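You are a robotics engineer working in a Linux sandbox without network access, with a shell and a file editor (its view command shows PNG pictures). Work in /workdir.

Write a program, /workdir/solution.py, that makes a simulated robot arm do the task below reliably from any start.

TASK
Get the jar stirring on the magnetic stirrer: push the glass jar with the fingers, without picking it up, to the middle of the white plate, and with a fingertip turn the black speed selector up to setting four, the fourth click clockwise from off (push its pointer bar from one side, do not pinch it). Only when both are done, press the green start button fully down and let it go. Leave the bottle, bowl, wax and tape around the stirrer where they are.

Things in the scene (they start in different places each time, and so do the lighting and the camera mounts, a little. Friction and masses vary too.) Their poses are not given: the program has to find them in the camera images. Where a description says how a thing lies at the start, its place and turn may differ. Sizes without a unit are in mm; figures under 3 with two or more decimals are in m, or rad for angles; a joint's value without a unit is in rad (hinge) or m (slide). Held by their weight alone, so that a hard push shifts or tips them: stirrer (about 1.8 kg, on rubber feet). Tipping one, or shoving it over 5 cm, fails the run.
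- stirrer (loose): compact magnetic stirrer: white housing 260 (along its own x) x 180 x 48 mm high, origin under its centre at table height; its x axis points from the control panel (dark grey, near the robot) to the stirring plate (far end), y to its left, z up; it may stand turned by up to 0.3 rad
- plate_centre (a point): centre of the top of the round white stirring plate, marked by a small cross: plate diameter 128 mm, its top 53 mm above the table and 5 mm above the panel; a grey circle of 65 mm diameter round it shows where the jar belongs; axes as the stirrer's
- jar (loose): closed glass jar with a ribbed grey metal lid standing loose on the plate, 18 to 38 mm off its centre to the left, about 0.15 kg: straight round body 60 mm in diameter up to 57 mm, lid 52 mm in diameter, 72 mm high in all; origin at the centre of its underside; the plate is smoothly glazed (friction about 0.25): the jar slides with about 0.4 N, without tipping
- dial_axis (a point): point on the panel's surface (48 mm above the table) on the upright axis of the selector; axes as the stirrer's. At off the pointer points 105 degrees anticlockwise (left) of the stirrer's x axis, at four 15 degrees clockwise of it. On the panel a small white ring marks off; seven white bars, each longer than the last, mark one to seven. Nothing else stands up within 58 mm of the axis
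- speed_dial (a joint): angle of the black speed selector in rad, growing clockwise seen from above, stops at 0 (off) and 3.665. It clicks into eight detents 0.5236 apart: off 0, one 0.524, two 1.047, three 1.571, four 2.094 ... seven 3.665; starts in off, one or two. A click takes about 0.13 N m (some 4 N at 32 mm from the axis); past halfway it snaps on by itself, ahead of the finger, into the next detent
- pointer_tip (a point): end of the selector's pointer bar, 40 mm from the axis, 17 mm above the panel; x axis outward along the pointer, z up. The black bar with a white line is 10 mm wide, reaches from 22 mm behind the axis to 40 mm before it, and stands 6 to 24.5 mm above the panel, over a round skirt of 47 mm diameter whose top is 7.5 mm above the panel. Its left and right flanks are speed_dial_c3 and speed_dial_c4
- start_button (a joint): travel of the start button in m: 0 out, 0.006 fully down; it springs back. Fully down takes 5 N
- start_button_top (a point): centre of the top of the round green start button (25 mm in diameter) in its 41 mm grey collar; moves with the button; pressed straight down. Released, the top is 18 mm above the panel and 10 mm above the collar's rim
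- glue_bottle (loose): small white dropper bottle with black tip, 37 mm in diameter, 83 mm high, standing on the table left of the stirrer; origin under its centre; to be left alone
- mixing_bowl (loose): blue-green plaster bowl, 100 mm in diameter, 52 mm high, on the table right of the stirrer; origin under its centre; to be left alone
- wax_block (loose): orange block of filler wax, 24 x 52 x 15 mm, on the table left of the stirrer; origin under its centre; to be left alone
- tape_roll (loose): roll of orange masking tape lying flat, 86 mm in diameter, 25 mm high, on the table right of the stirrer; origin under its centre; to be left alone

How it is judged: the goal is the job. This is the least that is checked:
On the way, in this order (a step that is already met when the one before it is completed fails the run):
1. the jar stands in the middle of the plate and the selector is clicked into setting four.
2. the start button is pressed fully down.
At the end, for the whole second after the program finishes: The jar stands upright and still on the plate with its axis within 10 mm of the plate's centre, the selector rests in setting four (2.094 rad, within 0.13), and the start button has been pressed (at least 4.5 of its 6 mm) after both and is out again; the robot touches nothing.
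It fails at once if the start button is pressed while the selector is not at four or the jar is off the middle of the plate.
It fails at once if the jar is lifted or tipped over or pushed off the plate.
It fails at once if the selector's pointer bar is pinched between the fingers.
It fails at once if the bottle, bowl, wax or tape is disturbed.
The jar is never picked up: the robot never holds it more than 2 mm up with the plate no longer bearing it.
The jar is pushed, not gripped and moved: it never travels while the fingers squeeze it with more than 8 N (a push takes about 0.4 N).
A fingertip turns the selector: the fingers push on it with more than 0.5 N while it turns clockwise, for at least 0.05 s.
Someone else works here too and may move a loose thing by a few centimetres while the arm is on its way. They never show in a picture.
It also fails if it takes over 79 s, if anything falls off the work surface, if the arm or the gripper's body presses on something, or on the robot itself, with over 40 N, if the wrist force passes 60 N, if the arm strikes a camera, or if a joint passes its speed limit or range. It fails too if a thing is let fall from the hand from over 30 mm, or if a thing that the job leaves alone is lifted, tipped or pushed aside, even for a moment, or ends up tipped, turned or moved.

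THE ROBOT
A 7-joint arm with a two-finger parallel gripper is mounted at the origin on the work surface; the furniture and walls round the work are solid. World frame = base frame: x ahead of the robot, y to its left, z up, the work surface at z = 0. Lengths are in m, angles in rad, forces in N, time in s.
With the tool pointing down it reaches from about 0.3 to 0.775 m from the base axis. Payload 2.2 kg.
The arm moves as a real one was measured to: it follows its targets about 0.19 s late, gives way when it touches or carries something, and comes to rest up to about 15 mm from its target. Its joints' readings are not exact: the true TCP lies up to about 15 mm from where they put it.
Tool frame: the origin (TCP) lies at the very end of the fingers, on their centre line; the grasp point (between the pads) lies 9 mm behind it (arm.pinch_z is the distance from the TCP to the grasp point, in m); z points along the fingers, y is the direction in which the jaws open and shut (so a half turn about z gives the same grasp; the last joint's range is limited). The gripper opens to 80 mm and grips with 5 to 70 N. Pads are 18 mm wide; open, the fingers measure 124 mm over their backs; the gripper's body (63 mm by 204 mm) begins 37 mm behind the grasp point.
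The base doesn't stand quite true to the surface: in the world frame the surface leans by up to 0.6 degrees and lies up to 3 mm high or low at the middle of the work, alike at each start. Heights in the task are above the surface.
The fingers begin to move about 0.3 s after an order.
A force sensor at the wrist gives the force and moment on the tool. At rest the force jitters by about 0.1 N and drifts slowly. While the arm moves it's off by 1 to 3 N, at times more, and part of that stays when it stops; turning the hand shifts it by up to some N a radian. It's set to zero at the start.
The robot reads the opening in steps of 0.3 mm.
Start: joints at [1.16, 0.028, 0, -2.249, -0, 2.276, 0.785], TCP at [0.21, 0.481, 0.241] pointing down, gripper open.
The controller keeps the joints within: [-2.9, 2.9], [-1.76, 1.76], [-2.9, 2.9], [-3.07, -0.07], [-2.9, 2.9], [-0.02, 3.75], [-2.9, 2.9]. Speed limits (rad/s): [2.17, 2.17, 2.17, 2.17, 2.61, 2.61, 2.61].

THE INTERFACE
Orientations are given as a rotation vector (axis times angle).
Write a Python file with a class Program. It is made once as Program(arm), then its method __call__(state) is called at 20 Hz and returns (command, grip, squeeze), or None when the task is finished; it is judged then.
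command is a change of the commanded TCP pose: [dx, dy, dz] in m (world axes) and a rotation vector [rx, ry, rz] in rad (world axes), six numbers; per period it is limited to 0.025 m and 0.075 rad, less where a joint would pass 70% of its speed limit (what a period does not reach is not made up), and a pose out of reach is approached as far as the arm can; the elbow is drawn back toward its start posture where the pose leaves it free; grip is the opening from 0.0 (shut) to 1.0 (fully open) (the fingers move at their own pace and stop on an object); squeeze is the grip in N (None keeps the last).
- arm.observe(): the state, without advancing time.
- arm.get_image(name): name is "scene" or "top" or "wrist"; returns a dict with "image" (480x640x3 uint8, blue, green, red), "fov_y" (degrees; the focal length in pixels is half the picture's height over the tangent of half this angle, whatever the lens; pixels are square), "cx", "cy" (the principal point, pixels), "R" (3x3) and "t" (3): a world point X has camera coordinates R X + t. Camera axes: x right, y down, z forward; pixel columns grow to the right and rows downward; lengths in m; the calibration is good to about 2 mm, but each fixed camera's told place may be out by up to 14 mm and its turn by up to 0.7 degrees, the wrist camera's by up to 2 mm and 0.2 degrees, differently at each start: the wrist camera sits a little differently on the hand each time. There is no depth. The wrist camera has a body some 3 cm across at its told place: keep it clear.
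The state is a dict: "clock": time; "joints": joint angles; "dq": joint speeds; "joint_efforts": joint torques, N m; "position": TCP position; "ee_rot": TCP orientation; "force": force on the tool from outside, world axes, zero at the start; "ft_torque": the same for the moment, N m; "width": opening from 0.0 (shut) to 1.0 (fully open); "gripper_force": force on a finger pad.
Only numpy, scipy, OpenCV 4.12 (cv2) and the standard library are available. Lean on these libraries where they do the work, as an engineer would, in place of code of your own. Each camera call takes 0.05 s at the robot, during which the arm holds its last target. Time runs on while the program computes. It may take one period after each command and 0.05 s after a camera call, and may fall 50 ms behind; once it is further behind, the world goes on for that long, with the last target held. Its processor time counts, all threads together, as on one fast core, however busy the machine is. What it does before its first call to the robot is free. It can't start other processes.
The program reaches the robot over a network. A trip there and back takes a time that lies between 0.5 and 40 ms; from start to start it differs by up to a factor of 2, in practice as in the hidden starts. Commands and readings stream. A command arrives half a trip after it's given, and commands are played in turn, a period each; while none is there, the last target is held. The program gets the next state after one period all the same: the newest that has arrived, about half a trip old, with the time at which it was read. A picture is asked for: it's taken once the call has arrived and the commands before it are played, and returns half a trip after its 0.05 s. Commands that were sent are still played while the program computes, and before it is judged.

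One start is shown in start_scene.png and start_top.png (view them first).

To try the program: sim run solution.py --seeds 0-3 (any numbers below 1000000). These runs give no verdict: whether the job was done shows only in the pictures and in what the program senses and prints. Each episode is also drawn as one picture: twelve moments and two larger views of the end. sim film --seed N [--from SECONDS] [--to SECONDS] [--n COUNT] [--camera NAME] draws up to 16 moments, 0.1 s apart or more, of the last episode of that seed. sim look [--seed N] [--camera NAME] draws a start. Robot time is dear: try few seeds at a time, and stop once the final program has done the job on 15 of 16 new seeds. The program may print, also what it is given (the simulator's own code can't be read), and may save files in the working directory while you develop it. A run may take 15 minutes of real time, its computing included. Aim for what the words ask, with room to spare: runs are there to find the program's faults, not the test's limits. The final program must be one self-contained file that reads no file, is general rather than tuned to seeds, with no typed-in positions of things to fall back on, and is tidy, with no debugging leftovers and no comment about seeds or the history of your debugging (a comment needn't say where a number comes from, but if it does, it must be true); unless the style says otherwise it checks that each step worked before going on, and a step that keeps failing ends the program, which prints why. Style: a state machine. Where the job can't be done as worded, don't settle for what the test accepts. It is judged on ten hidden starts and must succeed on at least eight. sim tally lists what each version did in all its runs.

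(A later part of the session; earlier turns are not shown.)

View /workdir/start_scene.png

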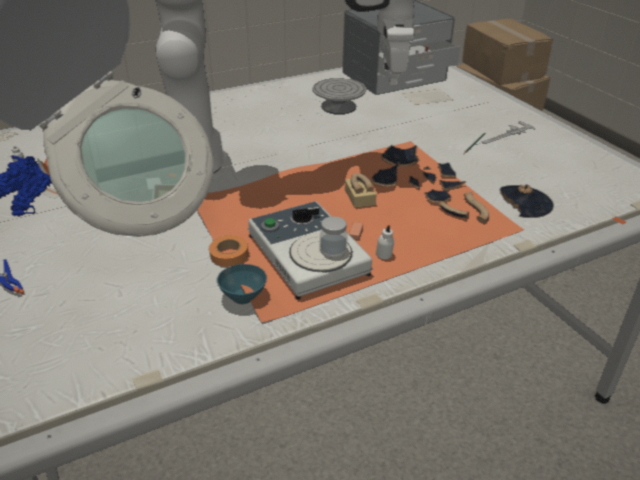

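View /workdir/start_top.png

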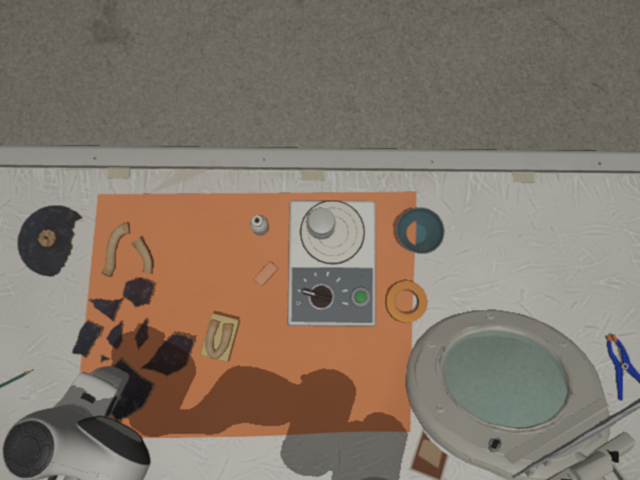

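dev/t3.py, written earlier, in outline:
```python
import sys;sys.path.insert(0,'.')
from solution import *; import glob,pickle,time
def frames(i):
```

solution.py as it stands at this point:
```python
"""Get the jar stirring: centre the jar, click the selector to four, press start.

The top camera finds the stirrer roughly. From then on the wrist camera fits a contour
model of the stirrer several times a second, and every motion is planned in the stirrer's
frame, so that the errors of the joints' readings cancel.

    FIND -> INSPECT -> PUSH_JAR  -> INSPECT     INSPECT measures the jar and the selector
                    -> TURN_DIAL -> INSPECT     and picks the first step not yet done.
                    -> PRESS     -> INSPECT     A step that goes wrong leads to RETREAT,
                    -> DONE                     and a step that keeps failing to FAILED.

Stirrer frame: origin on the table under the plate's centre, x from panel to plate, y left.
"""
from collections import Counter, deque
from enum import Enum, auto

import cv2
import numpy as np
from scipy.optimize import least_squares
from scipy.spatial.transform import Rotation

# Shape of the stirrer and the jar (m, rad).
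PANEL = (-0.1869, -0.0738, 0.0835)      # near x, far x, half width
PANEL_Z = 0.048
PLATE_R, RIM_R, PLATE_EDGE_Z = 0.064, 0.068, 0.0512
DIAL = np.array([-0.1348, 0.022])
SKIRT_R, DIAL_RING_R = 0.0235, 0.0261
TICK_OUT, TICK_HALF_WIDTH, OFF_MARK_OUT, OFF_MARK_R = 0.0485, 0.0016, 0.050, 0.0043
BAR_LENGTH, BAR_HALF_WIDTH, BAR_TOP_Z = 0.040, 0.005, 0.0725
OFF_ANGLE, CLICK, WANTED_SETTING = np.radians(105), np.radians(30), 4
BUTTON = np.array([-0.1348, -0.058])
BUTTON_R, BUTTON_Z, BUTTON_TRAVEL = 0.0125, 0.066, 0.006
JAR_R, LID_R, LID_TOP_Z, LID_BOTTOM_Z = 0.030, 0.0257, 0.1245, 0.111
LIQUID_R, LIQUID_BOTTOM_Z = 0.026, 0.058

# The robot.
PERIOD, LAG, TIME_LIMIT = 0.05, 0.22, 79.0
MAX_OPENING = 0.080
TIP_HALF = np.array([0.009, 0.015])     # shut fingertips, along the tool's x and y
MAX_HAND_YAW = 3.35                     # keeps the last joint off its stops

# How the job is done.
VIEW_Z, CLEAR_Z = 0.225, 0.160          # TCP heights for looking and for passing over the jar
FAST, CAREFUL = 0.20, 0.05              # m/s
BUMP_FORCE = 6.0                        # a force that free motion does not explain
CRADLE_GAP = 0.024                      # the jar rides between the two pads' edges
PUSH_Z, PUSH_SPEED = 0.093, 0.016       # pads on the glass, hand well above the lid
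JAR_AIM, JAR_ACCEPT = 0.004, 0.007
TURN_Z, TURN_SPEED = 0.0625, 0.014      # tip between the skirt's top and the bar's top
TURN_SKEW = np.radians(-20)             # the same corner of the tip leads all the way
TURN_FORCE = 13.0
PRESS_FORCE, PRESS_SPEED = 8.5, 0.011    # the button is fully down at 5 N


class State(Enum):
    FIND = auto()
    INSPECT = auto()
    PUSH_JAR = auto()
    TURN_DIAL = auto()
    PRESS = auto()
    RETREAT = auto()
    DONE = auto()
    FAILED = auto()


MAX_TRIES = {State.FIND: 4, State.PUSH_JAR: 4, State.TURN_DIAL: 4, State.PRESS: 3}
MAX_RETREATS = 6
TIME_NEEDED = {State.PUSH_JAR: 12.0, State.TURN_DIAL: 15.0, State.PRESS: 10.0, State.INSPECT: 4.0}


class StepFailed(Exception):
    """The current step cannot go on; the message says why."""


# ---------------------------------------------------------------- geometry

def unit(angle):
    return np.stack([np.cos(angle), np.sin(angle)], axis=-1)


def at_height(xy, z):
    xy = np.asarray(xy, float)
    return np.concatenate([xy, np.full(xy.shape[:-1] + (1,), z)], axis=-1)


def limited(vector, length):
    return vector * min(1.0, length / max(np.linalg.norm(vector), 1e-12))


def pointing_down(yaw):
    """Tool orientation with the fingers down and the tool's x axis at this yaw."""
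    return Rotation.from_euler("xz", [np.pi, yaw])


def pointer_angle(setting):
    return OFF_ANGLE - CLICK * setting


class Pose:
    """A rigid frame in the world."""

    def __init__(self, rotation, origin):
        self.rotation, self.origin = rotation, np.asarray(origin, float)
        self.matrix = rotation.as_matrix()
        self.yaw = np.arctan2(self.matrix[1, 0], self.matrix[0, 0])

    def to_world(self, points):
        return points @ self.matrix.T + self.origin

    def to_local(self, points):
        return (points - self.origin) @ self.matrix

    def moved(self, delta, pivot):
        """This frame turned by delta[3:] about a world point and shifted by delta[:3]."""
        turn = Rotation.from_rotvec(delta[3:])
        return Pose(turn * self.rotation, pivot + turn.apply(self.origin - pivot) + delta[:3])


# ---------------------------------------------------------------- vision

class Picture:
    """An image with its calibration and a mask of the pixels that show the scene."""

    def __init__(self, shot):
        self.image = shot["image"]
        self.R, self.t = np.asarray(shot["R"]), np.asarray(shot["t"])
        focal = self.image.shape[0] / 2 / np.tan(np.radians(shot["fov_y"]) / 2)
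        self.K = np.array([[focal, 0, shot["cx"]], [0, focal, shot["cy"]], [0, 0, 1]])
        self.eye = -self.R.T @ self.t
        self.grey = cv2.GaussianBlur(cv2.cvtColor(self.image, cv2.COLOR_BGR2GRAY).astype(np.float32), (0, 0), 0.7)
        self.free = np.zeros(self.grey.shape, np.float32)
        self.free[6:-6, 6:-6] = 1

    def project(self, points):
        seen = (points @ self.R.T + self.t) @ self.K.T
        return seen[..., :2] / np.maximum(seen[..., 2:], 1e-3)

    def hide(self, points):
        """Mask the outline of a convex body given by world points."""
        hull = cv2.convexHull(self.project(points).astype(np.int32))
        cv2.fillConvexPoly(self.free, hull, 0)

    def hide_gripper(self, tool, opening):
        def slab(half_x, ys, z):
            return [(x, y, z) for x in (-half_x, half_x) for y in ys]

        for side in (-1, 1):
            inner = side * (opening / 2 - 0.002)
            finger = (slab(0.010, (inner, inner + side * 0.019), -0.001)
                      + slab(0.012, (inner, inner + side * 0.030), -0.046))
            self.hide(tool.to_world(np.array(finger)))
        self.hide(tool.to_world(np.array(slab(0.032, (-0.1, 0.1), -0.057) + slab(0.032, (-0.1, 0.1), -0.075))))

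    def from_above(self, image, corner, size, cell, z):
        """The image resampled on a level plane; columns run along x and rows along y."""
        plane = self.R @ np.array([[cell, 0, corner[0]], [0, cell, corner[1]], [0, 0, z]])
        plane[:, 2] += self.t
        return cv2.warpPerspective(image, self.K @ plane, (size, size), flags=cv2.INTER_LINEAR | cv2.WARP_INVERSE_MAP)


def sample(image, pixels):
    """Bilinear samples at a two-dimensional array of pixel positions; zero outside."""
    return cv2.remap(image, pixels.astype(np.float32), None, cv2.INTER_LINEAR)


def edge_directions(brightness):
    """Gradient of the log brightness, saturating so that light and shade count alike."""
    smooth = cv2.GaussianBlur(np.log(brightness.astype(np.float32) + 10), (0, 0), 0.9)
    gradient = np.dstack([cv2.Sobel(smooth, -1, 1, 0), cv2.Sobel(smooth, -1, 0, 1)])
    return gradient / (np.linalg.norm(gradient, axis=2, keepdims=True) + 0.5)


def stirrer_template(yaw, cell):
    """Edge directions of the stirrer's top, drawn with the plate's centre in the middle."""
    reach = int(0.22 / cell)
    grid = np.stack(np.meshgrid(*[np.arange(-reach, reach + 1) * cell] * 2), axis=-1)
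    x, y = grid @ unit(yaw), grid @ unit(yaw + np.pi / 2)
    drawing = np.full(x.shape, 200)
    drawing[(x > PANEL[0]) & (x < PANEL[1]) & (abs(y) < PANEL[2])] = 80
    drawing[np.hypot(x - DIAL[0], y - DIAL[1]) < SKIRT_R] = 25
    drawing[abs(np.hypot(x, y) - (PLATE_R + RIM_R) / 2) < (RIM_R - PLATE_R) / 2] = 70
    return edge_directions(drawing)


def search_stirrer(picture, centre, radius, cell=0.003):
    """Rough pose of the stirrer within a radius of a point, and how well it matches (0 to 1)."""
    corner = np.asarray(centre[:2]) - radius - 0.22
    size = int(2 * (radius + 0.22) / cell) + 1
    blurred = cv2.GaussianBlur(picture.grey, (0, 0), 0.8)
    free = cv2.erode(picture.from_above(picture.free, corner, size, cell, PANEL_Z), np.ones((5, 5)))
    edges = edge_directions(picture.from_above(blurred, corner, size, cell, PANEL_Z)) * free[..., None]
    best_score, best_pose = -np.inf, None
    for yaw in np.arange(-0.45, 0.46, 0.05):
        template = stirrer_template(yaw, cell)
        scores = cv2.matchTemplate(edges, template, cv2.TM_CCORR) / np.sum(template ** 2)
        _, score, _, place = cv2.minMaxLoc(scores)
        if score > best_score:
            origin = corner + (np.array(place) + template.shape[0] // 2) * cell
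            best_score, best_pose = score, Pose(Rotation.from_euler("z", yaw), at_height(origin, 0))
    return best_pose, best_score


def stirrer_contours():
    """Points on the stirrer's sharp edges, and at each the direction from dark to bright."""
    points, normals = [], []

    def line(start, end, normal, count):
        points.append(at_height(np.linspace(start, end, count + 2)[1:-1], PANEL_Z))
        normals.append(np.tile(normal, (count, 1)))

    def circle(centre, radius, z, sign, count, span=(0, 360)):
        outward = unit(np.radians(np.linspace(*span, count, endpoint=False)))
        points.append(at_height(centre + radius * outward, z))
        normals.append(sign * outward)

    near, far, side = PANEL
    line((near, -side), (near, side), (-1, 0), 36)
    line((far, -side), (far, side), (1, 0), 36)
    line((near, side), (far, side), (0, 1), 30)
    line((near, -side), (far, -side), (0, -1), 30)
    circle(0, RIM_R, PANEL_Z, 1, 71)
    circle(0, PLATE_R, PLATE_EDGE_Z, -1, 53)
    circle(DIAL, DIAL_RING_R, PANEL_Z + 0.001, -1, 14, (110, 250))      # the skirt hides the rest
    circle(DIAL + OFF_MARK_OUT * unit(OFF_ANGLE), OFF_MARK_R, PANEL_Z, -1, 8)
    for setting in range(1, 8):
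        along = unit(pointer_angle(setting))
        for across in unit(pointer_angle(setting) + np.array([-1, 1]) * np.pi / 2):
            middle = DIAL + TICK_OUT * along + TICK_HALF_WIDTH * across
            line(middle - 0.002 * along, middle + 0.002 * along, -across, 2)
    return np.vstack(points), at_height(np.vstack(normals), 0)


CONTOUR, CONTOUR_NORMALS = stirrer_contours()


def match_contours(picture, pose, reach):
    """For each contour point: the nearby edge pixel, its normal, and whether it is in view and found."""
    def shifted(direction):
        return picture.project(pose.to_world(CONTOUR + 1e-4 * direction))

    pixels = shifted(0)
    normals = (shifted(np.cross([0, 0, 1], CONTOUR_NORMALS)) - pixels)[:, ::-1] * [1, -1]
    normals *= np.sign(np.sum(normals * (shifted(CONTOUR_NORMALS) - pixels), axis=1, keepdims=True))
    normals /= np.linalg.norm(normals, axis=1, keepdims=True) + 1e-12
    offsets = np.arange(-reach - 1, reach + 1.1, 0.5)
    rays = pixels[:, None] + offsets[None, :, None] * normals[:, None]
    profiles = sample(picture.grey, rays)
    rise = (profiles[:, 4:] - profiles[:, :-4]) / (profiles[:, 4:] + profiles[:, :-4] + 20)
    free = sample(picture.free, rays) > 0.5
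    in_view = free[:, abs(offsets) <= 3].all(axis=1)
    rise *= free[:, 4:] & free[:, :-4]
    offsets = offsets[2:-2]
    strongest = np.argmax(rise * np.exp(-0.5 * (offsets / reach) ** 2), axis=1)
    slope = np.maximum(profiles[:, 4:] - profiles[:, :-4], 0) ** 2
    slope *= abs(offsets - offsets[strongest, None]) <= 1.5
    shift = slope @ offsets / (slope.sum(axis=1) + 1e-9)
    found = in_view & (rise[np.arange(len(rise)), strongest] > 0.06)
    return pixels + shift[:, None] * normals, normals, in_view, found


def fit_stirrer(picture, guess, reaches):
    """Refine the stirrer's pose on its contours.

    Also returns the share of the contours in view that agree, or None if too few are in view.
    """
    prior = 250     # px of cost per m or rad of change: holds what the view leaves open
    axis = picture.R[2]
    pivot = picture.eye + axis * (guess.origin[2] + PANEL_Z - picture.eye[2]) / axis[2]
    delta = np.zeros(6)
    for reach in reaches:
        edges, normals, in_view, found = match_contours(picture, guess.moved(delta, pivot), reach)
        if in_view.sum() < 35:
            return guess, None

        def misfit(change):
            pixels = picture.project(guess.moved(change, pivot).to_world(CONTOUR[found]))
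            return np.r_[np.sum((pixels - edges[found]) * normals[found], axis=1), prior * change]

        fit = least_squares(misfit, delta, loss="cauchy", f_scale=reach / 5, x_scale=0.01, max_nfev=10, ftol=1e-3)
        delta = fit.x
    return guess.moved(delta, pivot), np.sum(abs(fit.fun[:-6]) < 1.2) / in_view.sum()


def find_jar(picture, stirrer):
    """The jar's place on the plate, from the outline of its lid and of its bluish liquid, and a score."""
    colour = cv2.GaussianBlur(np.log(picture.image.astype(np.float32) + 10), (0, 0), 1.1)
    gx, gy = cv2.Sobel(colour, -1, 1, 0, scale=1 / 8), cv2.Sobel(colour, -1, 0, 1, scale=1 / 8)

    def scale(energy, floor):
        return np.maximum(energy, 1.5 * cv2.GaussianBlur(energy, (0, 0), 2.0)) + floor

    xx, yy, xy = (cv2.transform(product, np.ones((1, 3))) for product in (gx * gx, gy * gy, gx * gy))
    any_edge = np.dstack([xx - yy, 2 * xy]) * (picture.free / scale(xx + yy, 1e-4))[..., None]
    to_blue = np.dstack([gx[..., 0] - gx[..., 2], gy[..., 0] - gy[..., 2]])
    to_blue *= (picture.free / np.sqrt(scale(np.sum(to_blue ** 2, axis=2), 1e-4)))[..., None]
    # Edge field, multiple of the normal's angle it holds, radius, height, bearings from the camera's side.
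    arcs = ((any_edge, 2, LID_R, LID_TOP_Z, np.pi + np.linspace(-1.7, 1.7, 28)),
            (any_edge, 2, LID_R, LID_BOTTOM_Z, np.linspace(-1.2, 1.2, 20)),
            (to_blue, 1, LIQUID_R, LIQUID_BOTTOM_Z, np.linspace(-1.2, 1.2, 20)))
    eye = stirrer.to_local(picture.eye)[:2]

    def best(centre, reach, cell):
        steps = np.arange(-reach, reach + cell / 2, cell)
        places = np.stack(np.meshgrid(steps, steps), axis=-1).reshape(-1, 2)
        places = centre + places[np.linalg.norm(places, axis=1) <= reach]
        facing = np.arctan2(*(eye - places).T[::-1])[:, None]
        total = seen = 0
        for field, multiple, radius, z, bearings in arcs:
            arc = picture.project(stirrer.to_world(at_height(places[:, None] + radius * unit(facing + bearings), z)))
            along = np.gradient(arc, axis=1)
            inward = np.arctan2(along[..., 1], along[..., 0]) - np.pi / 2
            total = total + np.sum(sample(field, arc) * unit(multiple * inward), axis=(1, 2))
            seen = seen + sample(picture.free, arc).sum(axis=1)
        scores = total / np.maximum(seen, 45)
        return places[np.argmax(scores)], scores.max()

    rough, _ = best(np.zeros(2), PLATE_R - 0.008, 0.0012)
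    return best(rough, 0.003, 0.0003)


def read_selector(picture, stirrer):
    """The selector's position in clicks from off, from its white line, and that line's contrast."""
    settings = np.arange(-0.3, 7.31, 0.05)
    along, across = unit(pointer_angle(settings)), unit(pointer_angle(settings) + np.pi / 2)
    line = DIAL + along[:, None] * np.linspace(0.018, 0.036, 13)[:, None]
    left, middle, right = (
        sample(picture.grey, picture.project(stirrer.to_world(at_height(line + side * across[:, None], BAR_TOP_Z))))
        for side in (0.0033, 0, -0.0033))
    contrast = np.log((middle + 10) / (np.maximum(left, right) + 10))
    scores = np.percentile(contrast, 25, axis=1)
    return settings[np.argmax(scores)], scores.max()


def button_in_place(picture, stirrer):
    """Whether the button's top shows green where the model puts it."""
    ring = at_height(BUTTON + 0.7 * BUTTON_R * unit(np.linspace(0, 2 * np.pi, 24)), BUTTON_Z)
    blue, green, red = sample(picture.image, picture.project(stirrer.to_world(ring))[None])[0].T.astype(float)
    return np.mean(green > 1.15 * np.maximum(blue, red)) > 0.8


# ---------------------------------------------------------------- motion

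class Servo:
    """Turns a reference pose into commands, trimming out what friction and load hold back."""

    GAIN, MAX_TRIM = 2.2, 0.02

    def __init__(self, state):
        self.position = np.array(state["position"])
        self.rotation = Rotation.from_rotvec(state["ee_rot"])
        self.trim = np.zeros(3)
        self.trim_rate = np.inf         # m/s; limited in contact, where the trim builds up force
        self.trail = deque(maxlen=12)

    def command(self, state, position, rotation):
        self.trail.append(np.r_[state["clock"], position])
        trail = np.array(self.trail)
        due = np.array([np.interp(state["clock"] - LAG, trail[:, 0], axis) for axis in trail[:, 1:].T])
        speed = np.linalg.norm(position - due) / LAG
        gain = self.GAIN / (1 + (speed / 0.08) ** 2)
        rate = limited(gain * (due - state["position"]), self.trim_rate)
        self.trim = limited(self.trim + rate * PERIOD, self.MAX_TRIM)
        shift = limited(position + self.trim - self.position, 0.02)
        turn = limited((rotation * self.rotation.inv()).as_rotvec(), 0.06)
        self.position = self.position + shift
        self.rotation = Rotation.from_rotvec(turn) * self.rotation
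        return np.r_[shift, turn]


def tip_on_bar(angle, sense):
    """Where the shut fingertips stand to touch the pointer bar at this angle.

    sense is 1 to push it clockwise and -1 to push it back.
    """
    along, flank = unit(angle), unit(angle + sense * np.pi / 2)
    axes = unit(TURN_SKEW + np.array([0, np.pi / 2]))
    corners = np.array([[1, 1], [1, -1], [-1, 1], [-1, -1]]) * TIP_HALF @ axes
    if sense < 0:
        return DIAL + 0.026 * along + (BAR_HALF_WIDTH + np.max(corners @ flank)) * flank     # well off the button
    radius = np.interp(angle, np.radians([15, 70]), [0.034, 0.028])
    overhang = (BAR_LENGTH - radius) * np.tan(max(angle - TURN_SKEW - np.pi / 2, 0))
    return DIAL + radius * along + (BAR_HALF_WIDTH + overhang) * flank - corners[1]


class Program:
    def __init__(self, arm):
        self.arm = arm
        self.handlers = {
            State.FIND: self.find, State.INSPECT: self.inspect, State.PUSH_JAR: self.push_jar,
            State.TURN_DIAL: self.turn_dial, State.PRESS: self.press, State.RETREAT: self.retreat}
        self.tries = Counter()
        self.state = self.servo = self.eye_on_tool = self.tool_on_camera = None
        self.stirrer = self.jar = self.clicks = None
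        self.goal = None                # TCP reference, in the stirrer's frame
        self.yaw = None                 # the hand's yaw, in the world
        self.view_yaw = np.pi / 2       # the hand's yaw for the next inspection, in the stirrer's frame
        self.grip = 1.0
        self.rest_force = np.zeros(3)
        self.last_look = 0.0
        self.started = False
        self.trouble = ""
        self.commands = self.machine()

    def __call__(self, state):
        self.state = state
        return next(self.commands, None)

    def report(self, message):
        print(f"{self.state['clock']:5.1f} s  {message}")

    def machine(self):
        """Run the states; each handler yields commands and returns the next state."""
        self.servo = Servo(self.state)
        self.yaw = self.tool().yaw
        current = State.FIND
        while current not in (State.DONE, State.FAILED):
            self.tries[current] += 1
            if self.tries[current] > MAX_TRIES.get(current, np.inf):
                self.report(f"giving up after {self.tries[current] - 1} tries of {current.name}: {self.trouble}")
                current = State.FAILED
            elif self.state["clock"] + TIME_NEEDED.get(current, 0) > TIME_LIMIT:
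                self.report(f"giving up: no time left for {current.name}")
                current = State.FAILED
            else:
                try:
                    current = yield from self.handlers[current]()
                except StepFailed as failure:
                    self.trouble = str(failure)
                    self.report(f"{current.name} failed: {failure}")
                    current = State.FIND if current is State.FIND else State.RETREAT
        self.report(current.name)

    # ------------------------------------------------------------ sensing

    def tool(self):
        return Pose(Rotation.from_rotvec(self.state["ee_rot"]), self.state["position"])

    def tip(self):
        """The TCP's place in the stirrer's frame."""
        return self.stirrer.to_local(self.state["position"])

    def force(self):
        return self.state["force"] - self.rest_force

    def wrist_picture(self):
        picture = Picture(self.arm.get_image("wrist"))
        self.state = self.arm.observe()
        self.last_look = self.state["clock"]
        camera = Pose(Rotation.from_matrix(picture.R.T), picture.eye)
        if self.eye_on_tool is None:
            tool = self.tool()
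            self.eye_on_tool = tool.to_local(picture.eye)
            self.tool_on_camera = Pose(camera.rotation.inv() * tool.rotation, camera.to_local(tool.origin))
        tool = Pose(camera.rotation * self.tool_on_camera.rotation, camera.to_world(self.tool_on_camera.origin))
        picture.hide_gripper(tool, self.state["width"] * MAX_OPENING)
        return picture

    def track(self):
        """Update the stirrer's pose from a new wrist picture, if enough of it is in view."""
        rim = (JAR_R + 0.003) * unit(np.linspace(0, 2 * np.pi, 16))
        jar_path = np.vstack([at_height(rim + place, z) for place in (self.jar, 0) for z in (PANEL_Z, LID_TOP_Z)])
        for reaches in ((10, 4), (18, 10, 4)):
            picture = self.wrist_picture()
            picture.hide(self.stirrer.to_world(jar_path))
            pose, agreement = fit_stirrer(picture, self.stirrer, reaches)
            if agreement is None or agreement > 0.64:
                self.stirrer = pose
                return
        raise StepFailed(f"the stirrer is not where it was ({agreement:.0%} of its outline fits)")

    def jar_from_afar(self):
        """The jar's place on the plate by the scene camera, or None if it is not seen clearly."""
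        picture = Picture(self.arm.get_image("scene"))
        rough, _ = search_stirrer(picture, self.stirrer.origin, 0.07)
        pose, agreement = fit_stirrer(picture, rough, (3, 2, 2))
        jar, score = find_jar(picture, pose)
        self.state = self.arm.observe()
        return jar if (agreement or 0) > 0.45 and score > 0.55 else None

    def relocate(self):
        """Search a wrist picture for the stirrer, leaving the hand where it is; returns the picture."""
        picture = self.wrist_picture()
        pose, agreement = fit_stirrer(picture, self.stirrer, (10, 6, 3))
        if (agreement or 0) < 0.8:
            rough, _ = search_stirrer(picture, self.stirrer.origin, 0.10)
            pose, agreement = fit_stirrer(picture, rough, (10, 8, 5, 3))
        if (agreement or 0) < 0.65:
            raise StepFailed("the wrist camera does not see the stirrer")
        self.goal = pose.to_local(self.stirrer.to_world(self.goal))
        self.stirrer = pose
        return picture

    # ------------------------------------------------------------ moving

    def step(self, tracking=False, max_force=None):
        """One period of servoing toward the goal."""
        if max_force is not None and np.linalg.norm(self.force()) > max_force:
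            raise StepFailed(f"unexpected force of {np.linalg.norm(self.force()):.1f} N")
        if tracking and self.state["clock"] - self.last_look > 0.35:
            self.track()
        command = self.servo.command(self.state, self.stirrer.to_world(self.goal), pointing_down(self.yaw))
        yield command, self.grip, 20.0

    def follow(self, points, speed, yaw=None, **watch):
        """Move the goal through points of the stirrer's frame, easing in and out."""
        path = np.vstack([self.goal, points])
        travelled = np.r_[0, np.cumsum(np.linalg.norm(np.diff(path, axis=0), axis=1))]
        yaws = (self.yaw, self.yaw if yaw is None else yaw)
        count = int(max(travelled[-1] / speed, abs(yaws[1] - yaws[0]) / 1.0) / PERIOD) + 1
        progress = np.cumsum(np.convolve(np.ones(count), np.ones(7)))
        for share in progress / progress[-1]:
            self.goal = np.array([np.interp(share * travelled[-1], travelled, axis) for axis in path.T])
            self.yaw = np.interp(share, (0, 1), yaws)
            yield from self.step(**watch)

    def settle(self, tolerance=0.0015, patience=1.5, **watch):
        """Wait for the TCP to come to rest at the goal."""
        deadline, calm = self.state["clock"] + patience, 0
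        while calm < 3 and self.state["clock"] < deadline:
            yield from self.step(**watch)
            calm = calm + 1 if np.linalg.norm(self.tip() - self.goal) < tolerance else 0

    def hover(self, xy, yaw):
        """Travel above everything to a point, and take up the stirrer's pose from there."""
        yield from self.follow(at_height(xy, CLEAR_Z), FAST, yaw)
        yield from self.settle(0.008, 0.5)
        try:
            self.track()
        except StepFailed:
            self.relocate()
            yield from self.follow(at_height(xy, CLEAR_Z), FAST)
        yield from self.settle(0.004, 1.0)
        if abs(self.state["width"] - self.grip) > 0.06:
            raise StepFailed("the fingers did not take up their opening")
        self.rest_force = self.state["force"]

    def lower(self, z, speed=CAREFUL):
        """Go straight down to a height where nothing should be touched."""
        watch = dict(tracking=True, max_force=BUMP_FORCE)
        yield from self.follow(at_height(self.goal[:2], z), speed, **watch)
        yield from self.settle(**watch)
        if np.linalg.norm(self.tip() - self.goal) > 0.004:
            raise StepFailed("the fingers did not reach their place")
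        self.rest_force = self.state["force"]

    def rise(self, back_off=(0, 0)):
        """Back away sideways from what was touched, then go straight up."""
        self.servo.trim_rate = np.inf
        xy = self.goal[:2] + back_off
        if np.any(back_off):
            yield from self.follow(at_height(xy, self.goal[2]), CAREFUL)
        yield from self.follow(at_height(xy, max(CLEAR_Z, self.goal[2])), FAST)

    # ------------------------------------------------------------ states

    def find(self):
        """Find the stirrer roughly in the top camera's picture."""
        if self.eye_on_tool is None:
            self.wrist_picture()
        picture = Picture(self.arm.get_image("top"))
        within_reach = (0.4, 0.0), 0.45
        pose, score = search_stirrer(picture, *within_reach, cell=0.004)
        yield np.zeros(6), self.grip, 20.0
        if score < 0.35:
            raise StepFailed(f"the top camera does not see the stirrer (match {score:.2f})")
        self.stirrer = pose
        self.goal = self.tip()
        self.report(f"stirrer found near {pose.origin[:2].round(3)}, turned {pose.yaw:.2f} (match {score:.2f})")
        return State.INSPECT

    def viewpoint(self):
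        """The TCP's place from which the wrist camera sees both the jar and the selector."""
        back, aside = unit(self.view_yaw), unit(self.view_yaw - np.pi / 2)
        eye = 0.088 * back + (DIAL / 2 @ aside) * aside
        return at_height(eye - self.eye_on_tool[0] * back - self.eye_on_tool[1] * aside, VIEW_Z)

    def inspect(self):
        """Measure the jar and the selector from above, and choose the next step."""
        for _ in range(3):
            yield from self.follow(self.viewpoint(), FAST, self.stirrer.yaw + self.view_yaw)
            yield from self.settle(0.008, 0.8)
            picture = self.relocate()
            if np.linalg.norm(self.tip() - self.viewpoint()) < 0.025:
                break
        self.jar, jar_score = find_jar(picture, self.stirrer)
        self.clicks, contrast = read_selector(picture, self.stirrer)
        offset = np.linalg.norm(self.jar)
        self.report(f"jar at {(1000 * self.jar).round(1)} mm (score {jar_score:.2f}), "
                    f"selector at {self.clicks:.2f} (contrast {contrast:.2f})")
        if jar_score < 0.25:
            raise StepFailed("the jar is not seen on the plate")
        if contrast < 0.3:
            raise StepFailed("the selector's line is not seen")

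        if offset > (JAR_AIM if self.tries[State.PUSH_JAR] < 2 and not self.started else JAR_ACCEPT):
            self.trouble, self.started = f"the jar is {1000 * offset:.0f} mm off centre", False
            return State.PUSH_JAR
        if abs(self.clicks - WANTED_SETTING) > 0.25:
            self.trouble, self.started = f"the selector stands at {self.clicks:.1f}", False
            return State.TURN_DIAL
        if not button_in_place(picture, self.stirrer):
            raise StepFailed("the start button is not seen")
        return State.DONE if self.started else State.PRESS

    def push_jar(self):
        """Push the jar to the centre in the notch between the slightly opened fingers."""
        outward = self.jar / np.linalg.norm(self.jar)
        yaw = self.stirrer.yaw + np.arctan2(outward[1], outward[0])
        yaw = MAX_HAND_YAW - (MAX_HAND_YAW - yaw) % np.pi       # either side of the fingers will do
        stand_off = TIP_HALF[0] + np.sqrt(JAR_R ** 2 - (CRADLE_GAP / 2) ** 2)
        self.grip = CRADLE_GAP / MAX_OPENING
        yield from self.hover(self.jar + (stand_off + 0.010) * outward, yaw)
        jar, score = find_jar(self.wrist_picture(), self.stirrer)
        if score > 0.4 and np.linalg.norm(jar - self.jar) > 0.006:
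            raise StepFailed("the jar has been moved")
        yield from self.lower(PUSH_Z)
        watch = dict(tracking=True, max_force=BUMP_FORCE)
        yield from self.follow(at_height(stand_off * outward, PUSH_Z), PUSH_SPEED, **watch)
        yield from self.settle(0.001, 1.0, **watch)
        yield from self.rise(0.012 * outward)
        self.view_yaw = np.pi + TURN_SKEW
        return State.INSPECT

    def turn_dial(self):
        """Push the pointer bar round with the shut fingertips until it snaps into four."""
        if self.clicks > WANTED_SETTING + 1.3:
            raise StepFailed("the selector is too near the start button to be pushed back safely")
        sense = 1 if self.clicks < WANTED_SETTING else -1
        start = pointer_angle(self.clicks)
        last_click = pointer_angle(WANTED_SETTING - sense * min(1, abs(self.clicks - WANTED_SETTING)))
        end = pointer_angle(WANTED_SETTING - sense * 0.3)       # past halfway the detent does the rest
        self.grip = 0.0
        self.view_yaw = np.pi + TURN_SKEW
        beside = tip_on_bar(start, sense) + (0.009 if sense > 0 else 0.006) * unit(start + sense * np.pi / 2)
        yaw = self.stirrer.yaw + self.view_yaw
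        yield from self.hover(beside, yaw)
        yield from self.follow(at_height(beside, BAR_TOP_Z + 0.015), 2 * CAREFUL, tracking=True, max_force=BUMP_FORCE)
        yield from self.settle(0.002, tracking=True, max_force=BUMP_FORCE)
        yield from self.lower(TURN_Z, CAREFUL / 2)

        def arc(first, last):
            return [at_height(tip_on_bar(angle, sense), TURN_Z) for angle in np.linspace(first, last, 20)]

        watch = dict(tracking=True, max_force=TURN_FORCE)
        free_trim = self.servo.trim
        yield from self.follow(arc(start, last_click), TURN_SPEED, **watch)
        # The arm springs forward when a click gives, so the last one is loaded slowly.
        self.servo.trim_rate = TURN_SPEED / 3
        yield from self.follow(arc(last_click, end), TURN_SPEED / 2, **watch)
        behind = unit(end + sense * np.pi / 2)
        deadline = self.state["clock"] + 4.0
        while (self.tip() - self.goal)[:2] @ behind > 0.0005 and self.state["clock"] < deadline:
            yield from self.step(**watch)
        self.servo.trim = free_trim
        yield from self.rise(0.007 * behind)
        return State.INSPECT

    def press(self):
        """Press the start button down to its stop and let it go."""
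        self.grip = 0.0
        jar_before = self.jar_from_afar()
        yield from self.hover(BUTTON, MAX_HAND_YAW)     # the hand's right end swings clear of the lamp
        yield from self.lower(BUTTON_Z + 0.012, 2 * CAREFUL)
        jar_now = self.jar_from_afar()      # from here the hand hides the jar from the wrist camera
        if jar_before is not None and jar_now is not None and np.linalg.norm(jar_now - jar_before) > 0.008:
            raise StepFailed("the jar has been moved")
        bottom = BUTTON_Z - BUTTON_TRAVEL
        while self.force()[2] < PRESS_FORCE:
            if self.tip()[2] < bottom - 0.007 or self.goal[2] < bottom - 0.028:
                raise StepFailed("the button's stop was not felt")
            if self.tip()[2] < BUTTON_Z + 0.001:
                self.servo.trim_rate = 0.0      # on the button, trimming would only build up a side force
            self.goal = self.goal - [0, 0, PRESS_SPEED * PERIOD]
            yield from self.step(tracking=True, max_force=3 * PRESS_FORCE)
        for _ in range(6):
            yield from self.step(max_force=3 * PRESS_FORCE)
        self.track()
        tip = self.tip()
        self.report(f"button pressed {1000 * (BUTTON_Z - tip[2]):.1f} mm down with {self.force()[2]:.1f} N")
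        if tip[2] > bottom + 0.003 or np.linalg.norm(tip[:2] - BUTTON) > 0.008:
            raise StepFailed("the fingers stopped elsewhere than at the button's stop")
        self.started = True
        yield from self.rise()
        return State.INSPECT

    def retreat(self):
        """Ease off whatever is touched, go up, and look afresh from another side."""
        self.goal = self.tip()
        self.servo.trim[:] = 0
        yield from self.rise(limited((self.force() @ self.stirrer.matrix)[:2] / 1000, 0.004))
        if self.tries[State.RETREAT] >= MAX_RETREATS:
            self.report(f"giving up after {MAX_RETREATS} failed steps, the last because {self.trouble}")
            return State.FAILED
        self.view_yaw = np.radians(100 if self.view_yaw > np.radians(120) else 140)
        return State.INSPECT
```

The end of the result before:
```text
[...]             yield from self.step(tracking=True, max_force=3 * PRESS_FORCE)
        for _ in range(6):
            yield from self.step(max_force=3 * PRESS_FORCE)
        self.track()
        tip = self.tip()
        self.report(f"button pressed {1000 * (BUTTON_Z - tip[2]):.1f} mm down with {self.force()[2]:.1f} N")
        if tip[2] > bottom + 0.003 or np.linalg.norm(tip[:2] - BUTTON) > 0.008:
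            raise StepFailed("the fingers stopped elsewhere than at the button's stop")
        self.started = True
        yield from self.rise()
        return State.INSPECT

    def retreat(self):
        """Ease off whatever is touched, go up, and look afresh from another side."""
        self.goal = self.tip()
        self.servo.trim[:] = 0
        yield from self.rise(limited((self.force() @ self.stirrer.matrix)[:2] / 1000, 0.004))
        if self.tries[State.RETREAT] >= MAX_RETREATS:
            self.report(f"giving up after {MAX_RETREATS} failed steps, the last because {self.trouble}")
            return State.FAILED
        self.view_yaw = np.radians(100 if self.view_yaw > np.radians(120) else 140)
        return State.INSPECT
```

```bash
cd /workdir; python3 - <<'E'
s=open('solution.py').read()
def rep(a,b):
    global s
    assert s.count(a)==1,a
    s=s.replace(a,b)
rep("# Shape of the stirrer and the jar (m, rad).","# Shape of the stirrer (in its own frame) and of the jar, in m and rad; heights are above the table.")
rep("PRESS_FORCE, PRESS_SPEED = 8.5, 0.011    #","PRESS_FORCE, PRESS_SPEED = 8.5, 0.011   #")
rep("JAR_AIM, JAR_ACCEPT = 0.004, 0.007\n","JAR_AIM, JAR_ACCEPT = 0.004, 0.007      # offset worth another push, and the most ever accepted\n")
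rep("TURN_FORCE = 13.0\n","TURN_FORCE = 13.0                       # give up above this; a click takes about 4 N\n")
rep("""    if sense < 0:
        return DIAL + 0.026 * along + (BAR_HALF_WIDTH + np.max(corners @ flank)) * flank     # well off the button
    radius""","""    if sense < 0:
        # Close to the axis, to keep well off the start button.
        return DIAL + 0.026 * along + (BAR_HALF_WIDTH + np.max(corners @ flank)) * flank
    # The front right corner leads; near off, the bar's end meets the front face first.
    radius""")
rep("""    def wrist_picture(self):
""","""    def wrist_picture(self):
        \"\"\"A wrist picture with the gripper masked; the first one, at rest, gives the camera's mount.\"\"\"
""")
rep("""        yield from self.follow(at_height(beside, BAR_TOP_Z + 0.015), 2 * CAREFUL, tracking=True, max_force=BUMP_FORCE)
        yield from self.settle(0.002, tracking=True, max_force=BUMP_FORCE)
""","""        yield from self.lower(BAR_TOP_Z + 0.015, 2 * CAREFUL)
""")
rep("""        if np.linalg.norm(self.tip() - self.goal) > 0.004:
            raise StepFailed("the fingers did not reach their place")""","""        if np.linalg.norm(self.tip() - self.goal) > 0.005:
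            raise StepFailed("the fingers did not reach their place")""")
rep("        self.started = False\n        self.trouble = \"\"\n","        self.started = False            # the button has been pressed with jar and selector in place\n        self.trouble = \"\"               # the latest thing that was wrong\n")
open('solution.py','w').write(s)
E
python3 -m pyflakes solution.py 2>&1 | head; md5sum solution.py; sim run solution.py --seeds 100-103
```

```text
23f53fc0462f3cbece8fec71f26e9174  solution.py
seed 100: ran (47.64 s, 0.87 s of it while the program computed)
  peaks (forces smoothed over 0.04 s; joint_speed as a share of its limit): {'wrist_N': 10.83, 'joint_speed': 0.39}
  printed:
      0.3 s  stirrer found near [0.602 0.098], turned -0.25 (match 0.41)
      3.5 s  jar at [21.4 25.9] mm (score 0.69), selector at 2.00 (contrast 1.27)
     17.4 s  jar at [-1.7 -1.1] mm (score 0.75), selector at 2.00 (contrast 1.27)
     33.7 s  jar at [-1.7 -1.1] mm (score 0.78), selector at 3.95 (contrast 1.26)
     43.8 s  button pressed 7.8 mm down with 10.0 N
     46.2 s  jar at [-1.7 -0.8] mm (score 0.77), selector at 3.95 (contrast 1.28)
     46.2 s  DONE
seed 101: ran (43.84 s, 0.93 s of it while the program computed)
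  peaks (forces smoothed over 0.04 s; joint_speed as a share of its limit): {'wrist_N': 10.71, 'joint_speed': 0.41}
  printed:
      0.3 s  stirrer found near [0.614 0.158], turned 0.05 (match 0.56)
      3.3 s  jar at [-9.8 30.1] mm (score 0.85), selector at 2.00 (contrast 1.30)
     14.9 s  jar at [-0.2 -1.4] mm (score 0.77), selector at 2.00 (contrast 1.50)
     30.9 s  jar at [ 0.1 -1.4] mm (score 0.74), selector at 3.95 (contrast 1.40)
     40.2 s  button pressed 7.7 mm down with 9.6 N
     42.4 s  jar at [ 0.1 -1.4] mm (score 0.72), selector at 3.95 (contrast 1.42)
     42.4 s  DONE
seed 102: ran (48.71 s, 0.88 s of it while the program computed)
  peaks (forces smoothed over 0.04 s; joint_speed as a share of its limit): {'wrist_N': 10.4, 'joint_speed': 0.41}
  printed:
      0.3 s  stirrer found near [0.61  0.106], turned 0.20 (match 0.50)
      3.6 s  jar at [18.1 28. ] mm (score 0.69), selector at 0.05 (contrast 1.04)
     17.2 s  jar at [0.7 0.1] mm (score 0.67), selector at 0.05 (contrast 1.67)
     36.0 s  jar at [0.7 0.1] mm (score 0.68), selector at 3.95 (contrast 1.15)
     45.0 s  button pressed 5.1 mm down with 9.2 N
     47.3 s  jar at [0.7 0.1] mm (score 0.69), selector at 3.95 (contrast 1.16)
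     47.3 s  DONE
seed 103: ran (46.76 s, 0.97 s of it while the program computed)
  peaks (forces smoothed over 0.04 s; joint_speed as a share of its limit): {'wrist_N': 11.63, 'joint_speed': 0.44}
  printed:
      0.3 s  stirrer found near [0.602 0.074], turned -0.10 (match 0.55)
      4.5 s  jar at [-14.9  24.4] mm (score 0.80), selector at 2.00 (contrast 1.23)
     16.7 s  jar at [ 1.6 -1.7] mm (score 0.79), selector at 2.00 (contrast 1.26)
     33.1 s  jar at [ 1.3 -1.7] mm (score 0.80), selector at 3.95 (contrast 0.92)
     43.0 s  button pressed 6.9 mm down with 10.4 N
     45.3 s  jar at [ 1.3 -1.7] mm (score 0.80), selector at 3.95 (contrast 0.88)
     45.3 s  DONE
seed 100 drawn, picture: /workdir/pics/film_21_100.png
seed 101 drawn, picture: /workdir/pics/film_21_101.png
seed 102 drawn, picture: /workdir/pics/film_21_102.png
seed 103 drawn, picture: /workdir/pics/film_21_103.png
4 run
```

```bash
cd /workdir; cat > dev/t9.py <<'E'
import sys;sys.path.insert(0,'dev')
from t3 import *
C=[pickle.load(open(f,'rb'))['top'] for f in glob.glob('data/p0_*')]+[pickle.load(open(f,'rb'))[1][1][1] for f in glob.glob('data/r_*')]
for c in C:
    if c['image'].ndim<3: c['image']=cv2.imdecode(c['image'],1)
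    P=Picture(c);p,s=search_stirrer(P,(.4,0),.45,.004);q,a=fit_stirrer(P,p,(3,2,2))
    P.hide(p.to_world(at_height([[-.21,-.1],[-.21,.1],[.08,.1],[.08,-.1]],.05)));r,s2=search_stirrer(P,(.4,0),.45,.004);_,b=fit_stirrer(P,r,(3,2,2))
    print('true %.2f fit %.2f | false %.2f fit %.2f'%(s,a,s2,b or -1))
E
python3 dev/t9.py
```

View /workdir/pics/film_21_100.png

```text
true 0.60 fit 0.98 | false 0.25 fit 0.15
true 0.51 fit 0.95 | false 0.39 fit 0.23
true 0.55 fit 0.96 | false 0.30 fit 0.16
true 0.56 fit 0.99 | false 0.27 fit 0.13
true 0.51 fit 0.87 | false 0.33 fit 0.20
true 0.53 fit 0.98 | false 0.25 fit 0.20
true 0.51 fit 0.97 | false 0.31 fit 0.15
true 0.51 fit 0.95 | false 0.38 fit 0.20
true 0.56 fit 0.97 | false 0.33 fit 0.22
true 0.45 fit 0.92 | false 0.26 fit 0.21
true 0.55 fit 0.92 | false 0.30 fit 0.16
true 0.47 fit 0.86 | false 0.29 fit 0.16
true 0.46 fit 0.86 | false 0.29 fit 0.16
true 0.52 fit 0.91 | false 0.30 fit 0.16
```

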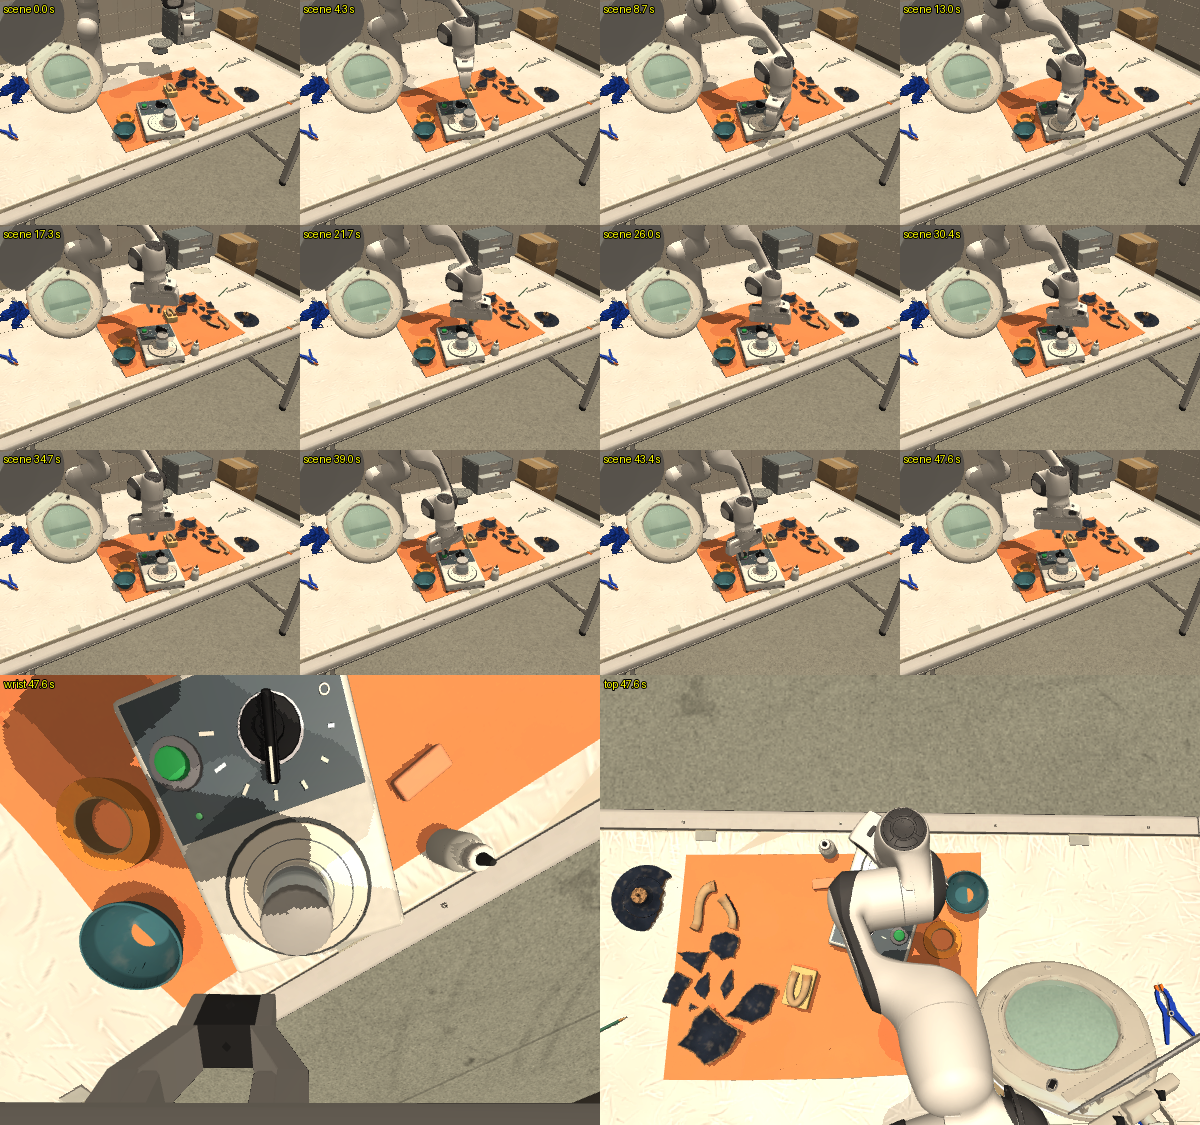

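```bash
cd /workdir; python3 - <<'E'
s=open('solution.py').read()
def rep(a,b):
    global s
    assert s.count(a)==1,a
    s=s.replace(a,b)
rep('''def search_stirrer(picture, centre, radius, cell=0.003):
    """Rough pose of the stirrer within a radius of a point, and how well it matches (0 to 1)."""''','''def stirrer_candidates(picture, centre, radius, cell, count=6):
    """Rough poses within a radius of a point that look like the stirrer, the likeliest first."""''')
a=s.index("    best_score, best_pose = -np.inf, None");b=s.index("def stirrer_contours")
s=s[:a]+'''    yaws = np.arange(-0.45, 0.46, 0.05)
    templates = [stirrer_template(yaw, cell) for yaw in yaws]
    scores = np.array([cv2.matchTemplate(edges, template, cv2.TM_CCORR) / np.sum(template ** 2)
                       for template in templates])
    remaining = scores.max(axis=0)
    for _ in range(count):
        column, row = place = cv2.minMaxLoc(remaining)[3]
        origin = corner + (np.array(place) + len(templates[0]) // 2) * cell
        yield Pose(Rotation.from_euler("z", yaws[np.argmax(scores[:, row, column])]), at_height(origin, 0))
        cv2.circle(remaining, place, int(0.02 / cell), -1, cv2.FILLED)


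'''+s[b:]
rep('''def find_jar(picture''','''def search_stirrer(picture, centre, radius, reaches, cell=0.003):
    """The candidate pose whose contours fit best, refined, and the share of them that agree."""
    best_pose, best_agreement = None, -1.0
    for rough in stirrer_candidates(picture, centre, radius, cell):
        pose, agreement = fit_stirrer(picture, rough, reaches)
        if (agreement or 0) > best_agreement:
            best_pose, best_agreement = pose, agreement or 0
        if best_agreement > 0.8:
            break
    return best_pose, best_agreement


def find_jar(picture''')
rep('''        rough, _ = search_stirrer(picture, self.stirrer.origin, 0.07)
        pose, agreement = fit_stirrer(picture, rough, (3, 2, 2))
''','''        pose, agreement = search_stirrer(picture, self.stirrer.origin, 0.07, (3, 2, 2))
''')
rep("(agreement or 0) > 0.45 and score","agreement > 0.45 and score")
rep('''            rough, _ = search_stirrer(picture, self.stirrer.origin, 0.10)
            pose, agreement = fit_stirrer(picture, rough, (10, 8, 5, 3))
        if (agreement or 0) < 0.65:''','''            pose, agreement = search_stirrer(picture, self.stirrer.origin, 0.10, (10, 8, 5, 3))
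        if agreement < 0.65:''')
rep("pose, score = search_stirrer(picture, *within_reach, cell=0.004)","pose, agreement = search_stirrer(picture, *within_reach, (3, 2, 2), cell=0.004)")
rep('''        if score < 0.35:
            raise StepFailed(f"the top camera does not see the stirrer (match {score:.2f})")
        self.stirrer = pose
''','''        if agreement < 0.5:
            raise StepFailed(f"the top camera does not see the stirrer (best fit {agreement:.0%})")
        self.stirrer = Pose(Rotation.from_euler("z", pose.yaw), at_height(pose.origin[:2], 0))
''')
rep("(match {score:.2f})\")\n        return","(fit {agreement:.0%})\")\n        return")
open('solution.py','w').write(s)
E
cat > dev/t9.py <<'E'
import sys;sys.path.insert(0,'dev')
from t3 import *
C=[pickle.load(open(f,'rb'))['top'] for f in glob.glob('data/p0_*')]+[pickle.load(open(f,'rb'))[1][1][1] for f in glob.glob('data/r_*')]
for c in C:
    if c['image'].ndim<3: c['image']=cv2.imdecode(c['image'],1)
    P=Picture(c);p,a=search_stirrer(P,(.4,0),.45,(3,2,2),.004)
    o=[]
    for im in (cv2.convertScaleAbs(c['image'],alpha=.35),cv2.convertScaleAbs(c['image'],alpha=2.2)):
        q,b=search_stirrer(Picture(dict(c,image=im)),(.4,0),.45,(3,2,2),.004);o.append('%.2f (%.0f mm)'%(b,1e3*np.linalg.norm((q.origin-p.origin)[:2])))
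    P.hide(p.to_world(at_height([[-.21,-.1],[-.21,.1],[.08,.1],[.08,-.1]],.05)));r,b=search_stirrer(P,(.4,0),.45,(3,2,2),.004)
    print('true %.2f | dark,bright %s | false %.2f'%(a,o,b))
for f in sorted(glob.glob('data/p1_*')):
    log,pics=pickle.load(open(f,'rb'));p,_=search_stirrer(Picture(pics[0][2]),(.4,0),.45,(3,2,2),.004)
    for n,cam,c,st in pics:
        if cam=='scene':
            t=time.process_time();S=Picture(c);q,b=search_stirrer(S,p.origin,.07,(3,2,2));print(n,b,find_jar(S,q),time.process_time()-t)
E
OPENBLAS_NUM_THREADS=1 python3 dev/t9.py; awk 'length>120{print FILENAME": "FNR}' solution.py
```

```text
true 0.98 | dark,bright ['0.98 (0 mm)', '0.78 (2 mm)'] | false 0.16
true 0.95 | dark,bright ['0.94 (0 mm)', '0.24 (392 mm)'] | false 0.25
true 0.96 | dark,bright ['0.91 (5 mm)', '0.62 (4 mm)'] | false 0.18
true 0.99 | dark,bright ['0.98 (0 mm)', '0.71 (5 mm)'] | false 0.22
true 0.87 | dark,bright ['0.87 (0 mm)', '0.22 (3 mm)'] | false 0.20
true 0.98 | dark,bright ['0.91 (6 mm)', '0.52 (5 mm)'] | false 0.20
true 0.97 | dark,bright ['0.96 (0 mm)', '0.76 (6 mm)'] | false 0.24
true 0.95 | dark,bright ['0.94 (0 mm)', '0.24 (392 mm)'] | false 0.27
true 0.97 | dark,bright ['0.96 (0 mm)', '0.95 (1 mm)'] | false 0.27
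true 0.92 | dark,bright ['0.91 (0 mm)', '0.63 (1 mm)'] | false 0.21
true 0.92 | dark,bright ['0.91 (0 mm)', '0.60 (1 mm)'] | false 0.18
true 0.86 | dark,bright ['0.84 (0 mm)', '0.82 (0 mm)'] | false 0.20
true 0.86 | dark,bright ['0.84 (0 mm)', '0.81 (0 mm)'] | false 0.20
true 0.91 | dark,bright ['0.91 (0 mm)', '0.64 (2 mm)'] | false 0.26
over 0.6176470588235294 (array([-0.0179,  0.0232]), np.float64(0.7527068967758365)) 0.1970212189999998
dial 0.6568627450980392 (array([-0.0152,  0.0214]), np.float64(0.7999329932178345)) 0.19938241400000045
push 0.6601307189542484 (array([-0.0149,  0.0205]), np.float64(0.6932514057392946)) 0.1918963060000003
over 0.6470588235294118 (array([-0.0002,  0.022 ]), np.float64(0.6178894728377784)) 0.1931645169999996
dial 0.6535947712418301 (array([0.0001, 0.0211]), np.float64(0.7960973113552176)) 0.19409875200000037
push 0.630718954248366 (array([-0.0002,  0.0211]), np.float64(0.7466552928050932)) 0.19237569499999907
```

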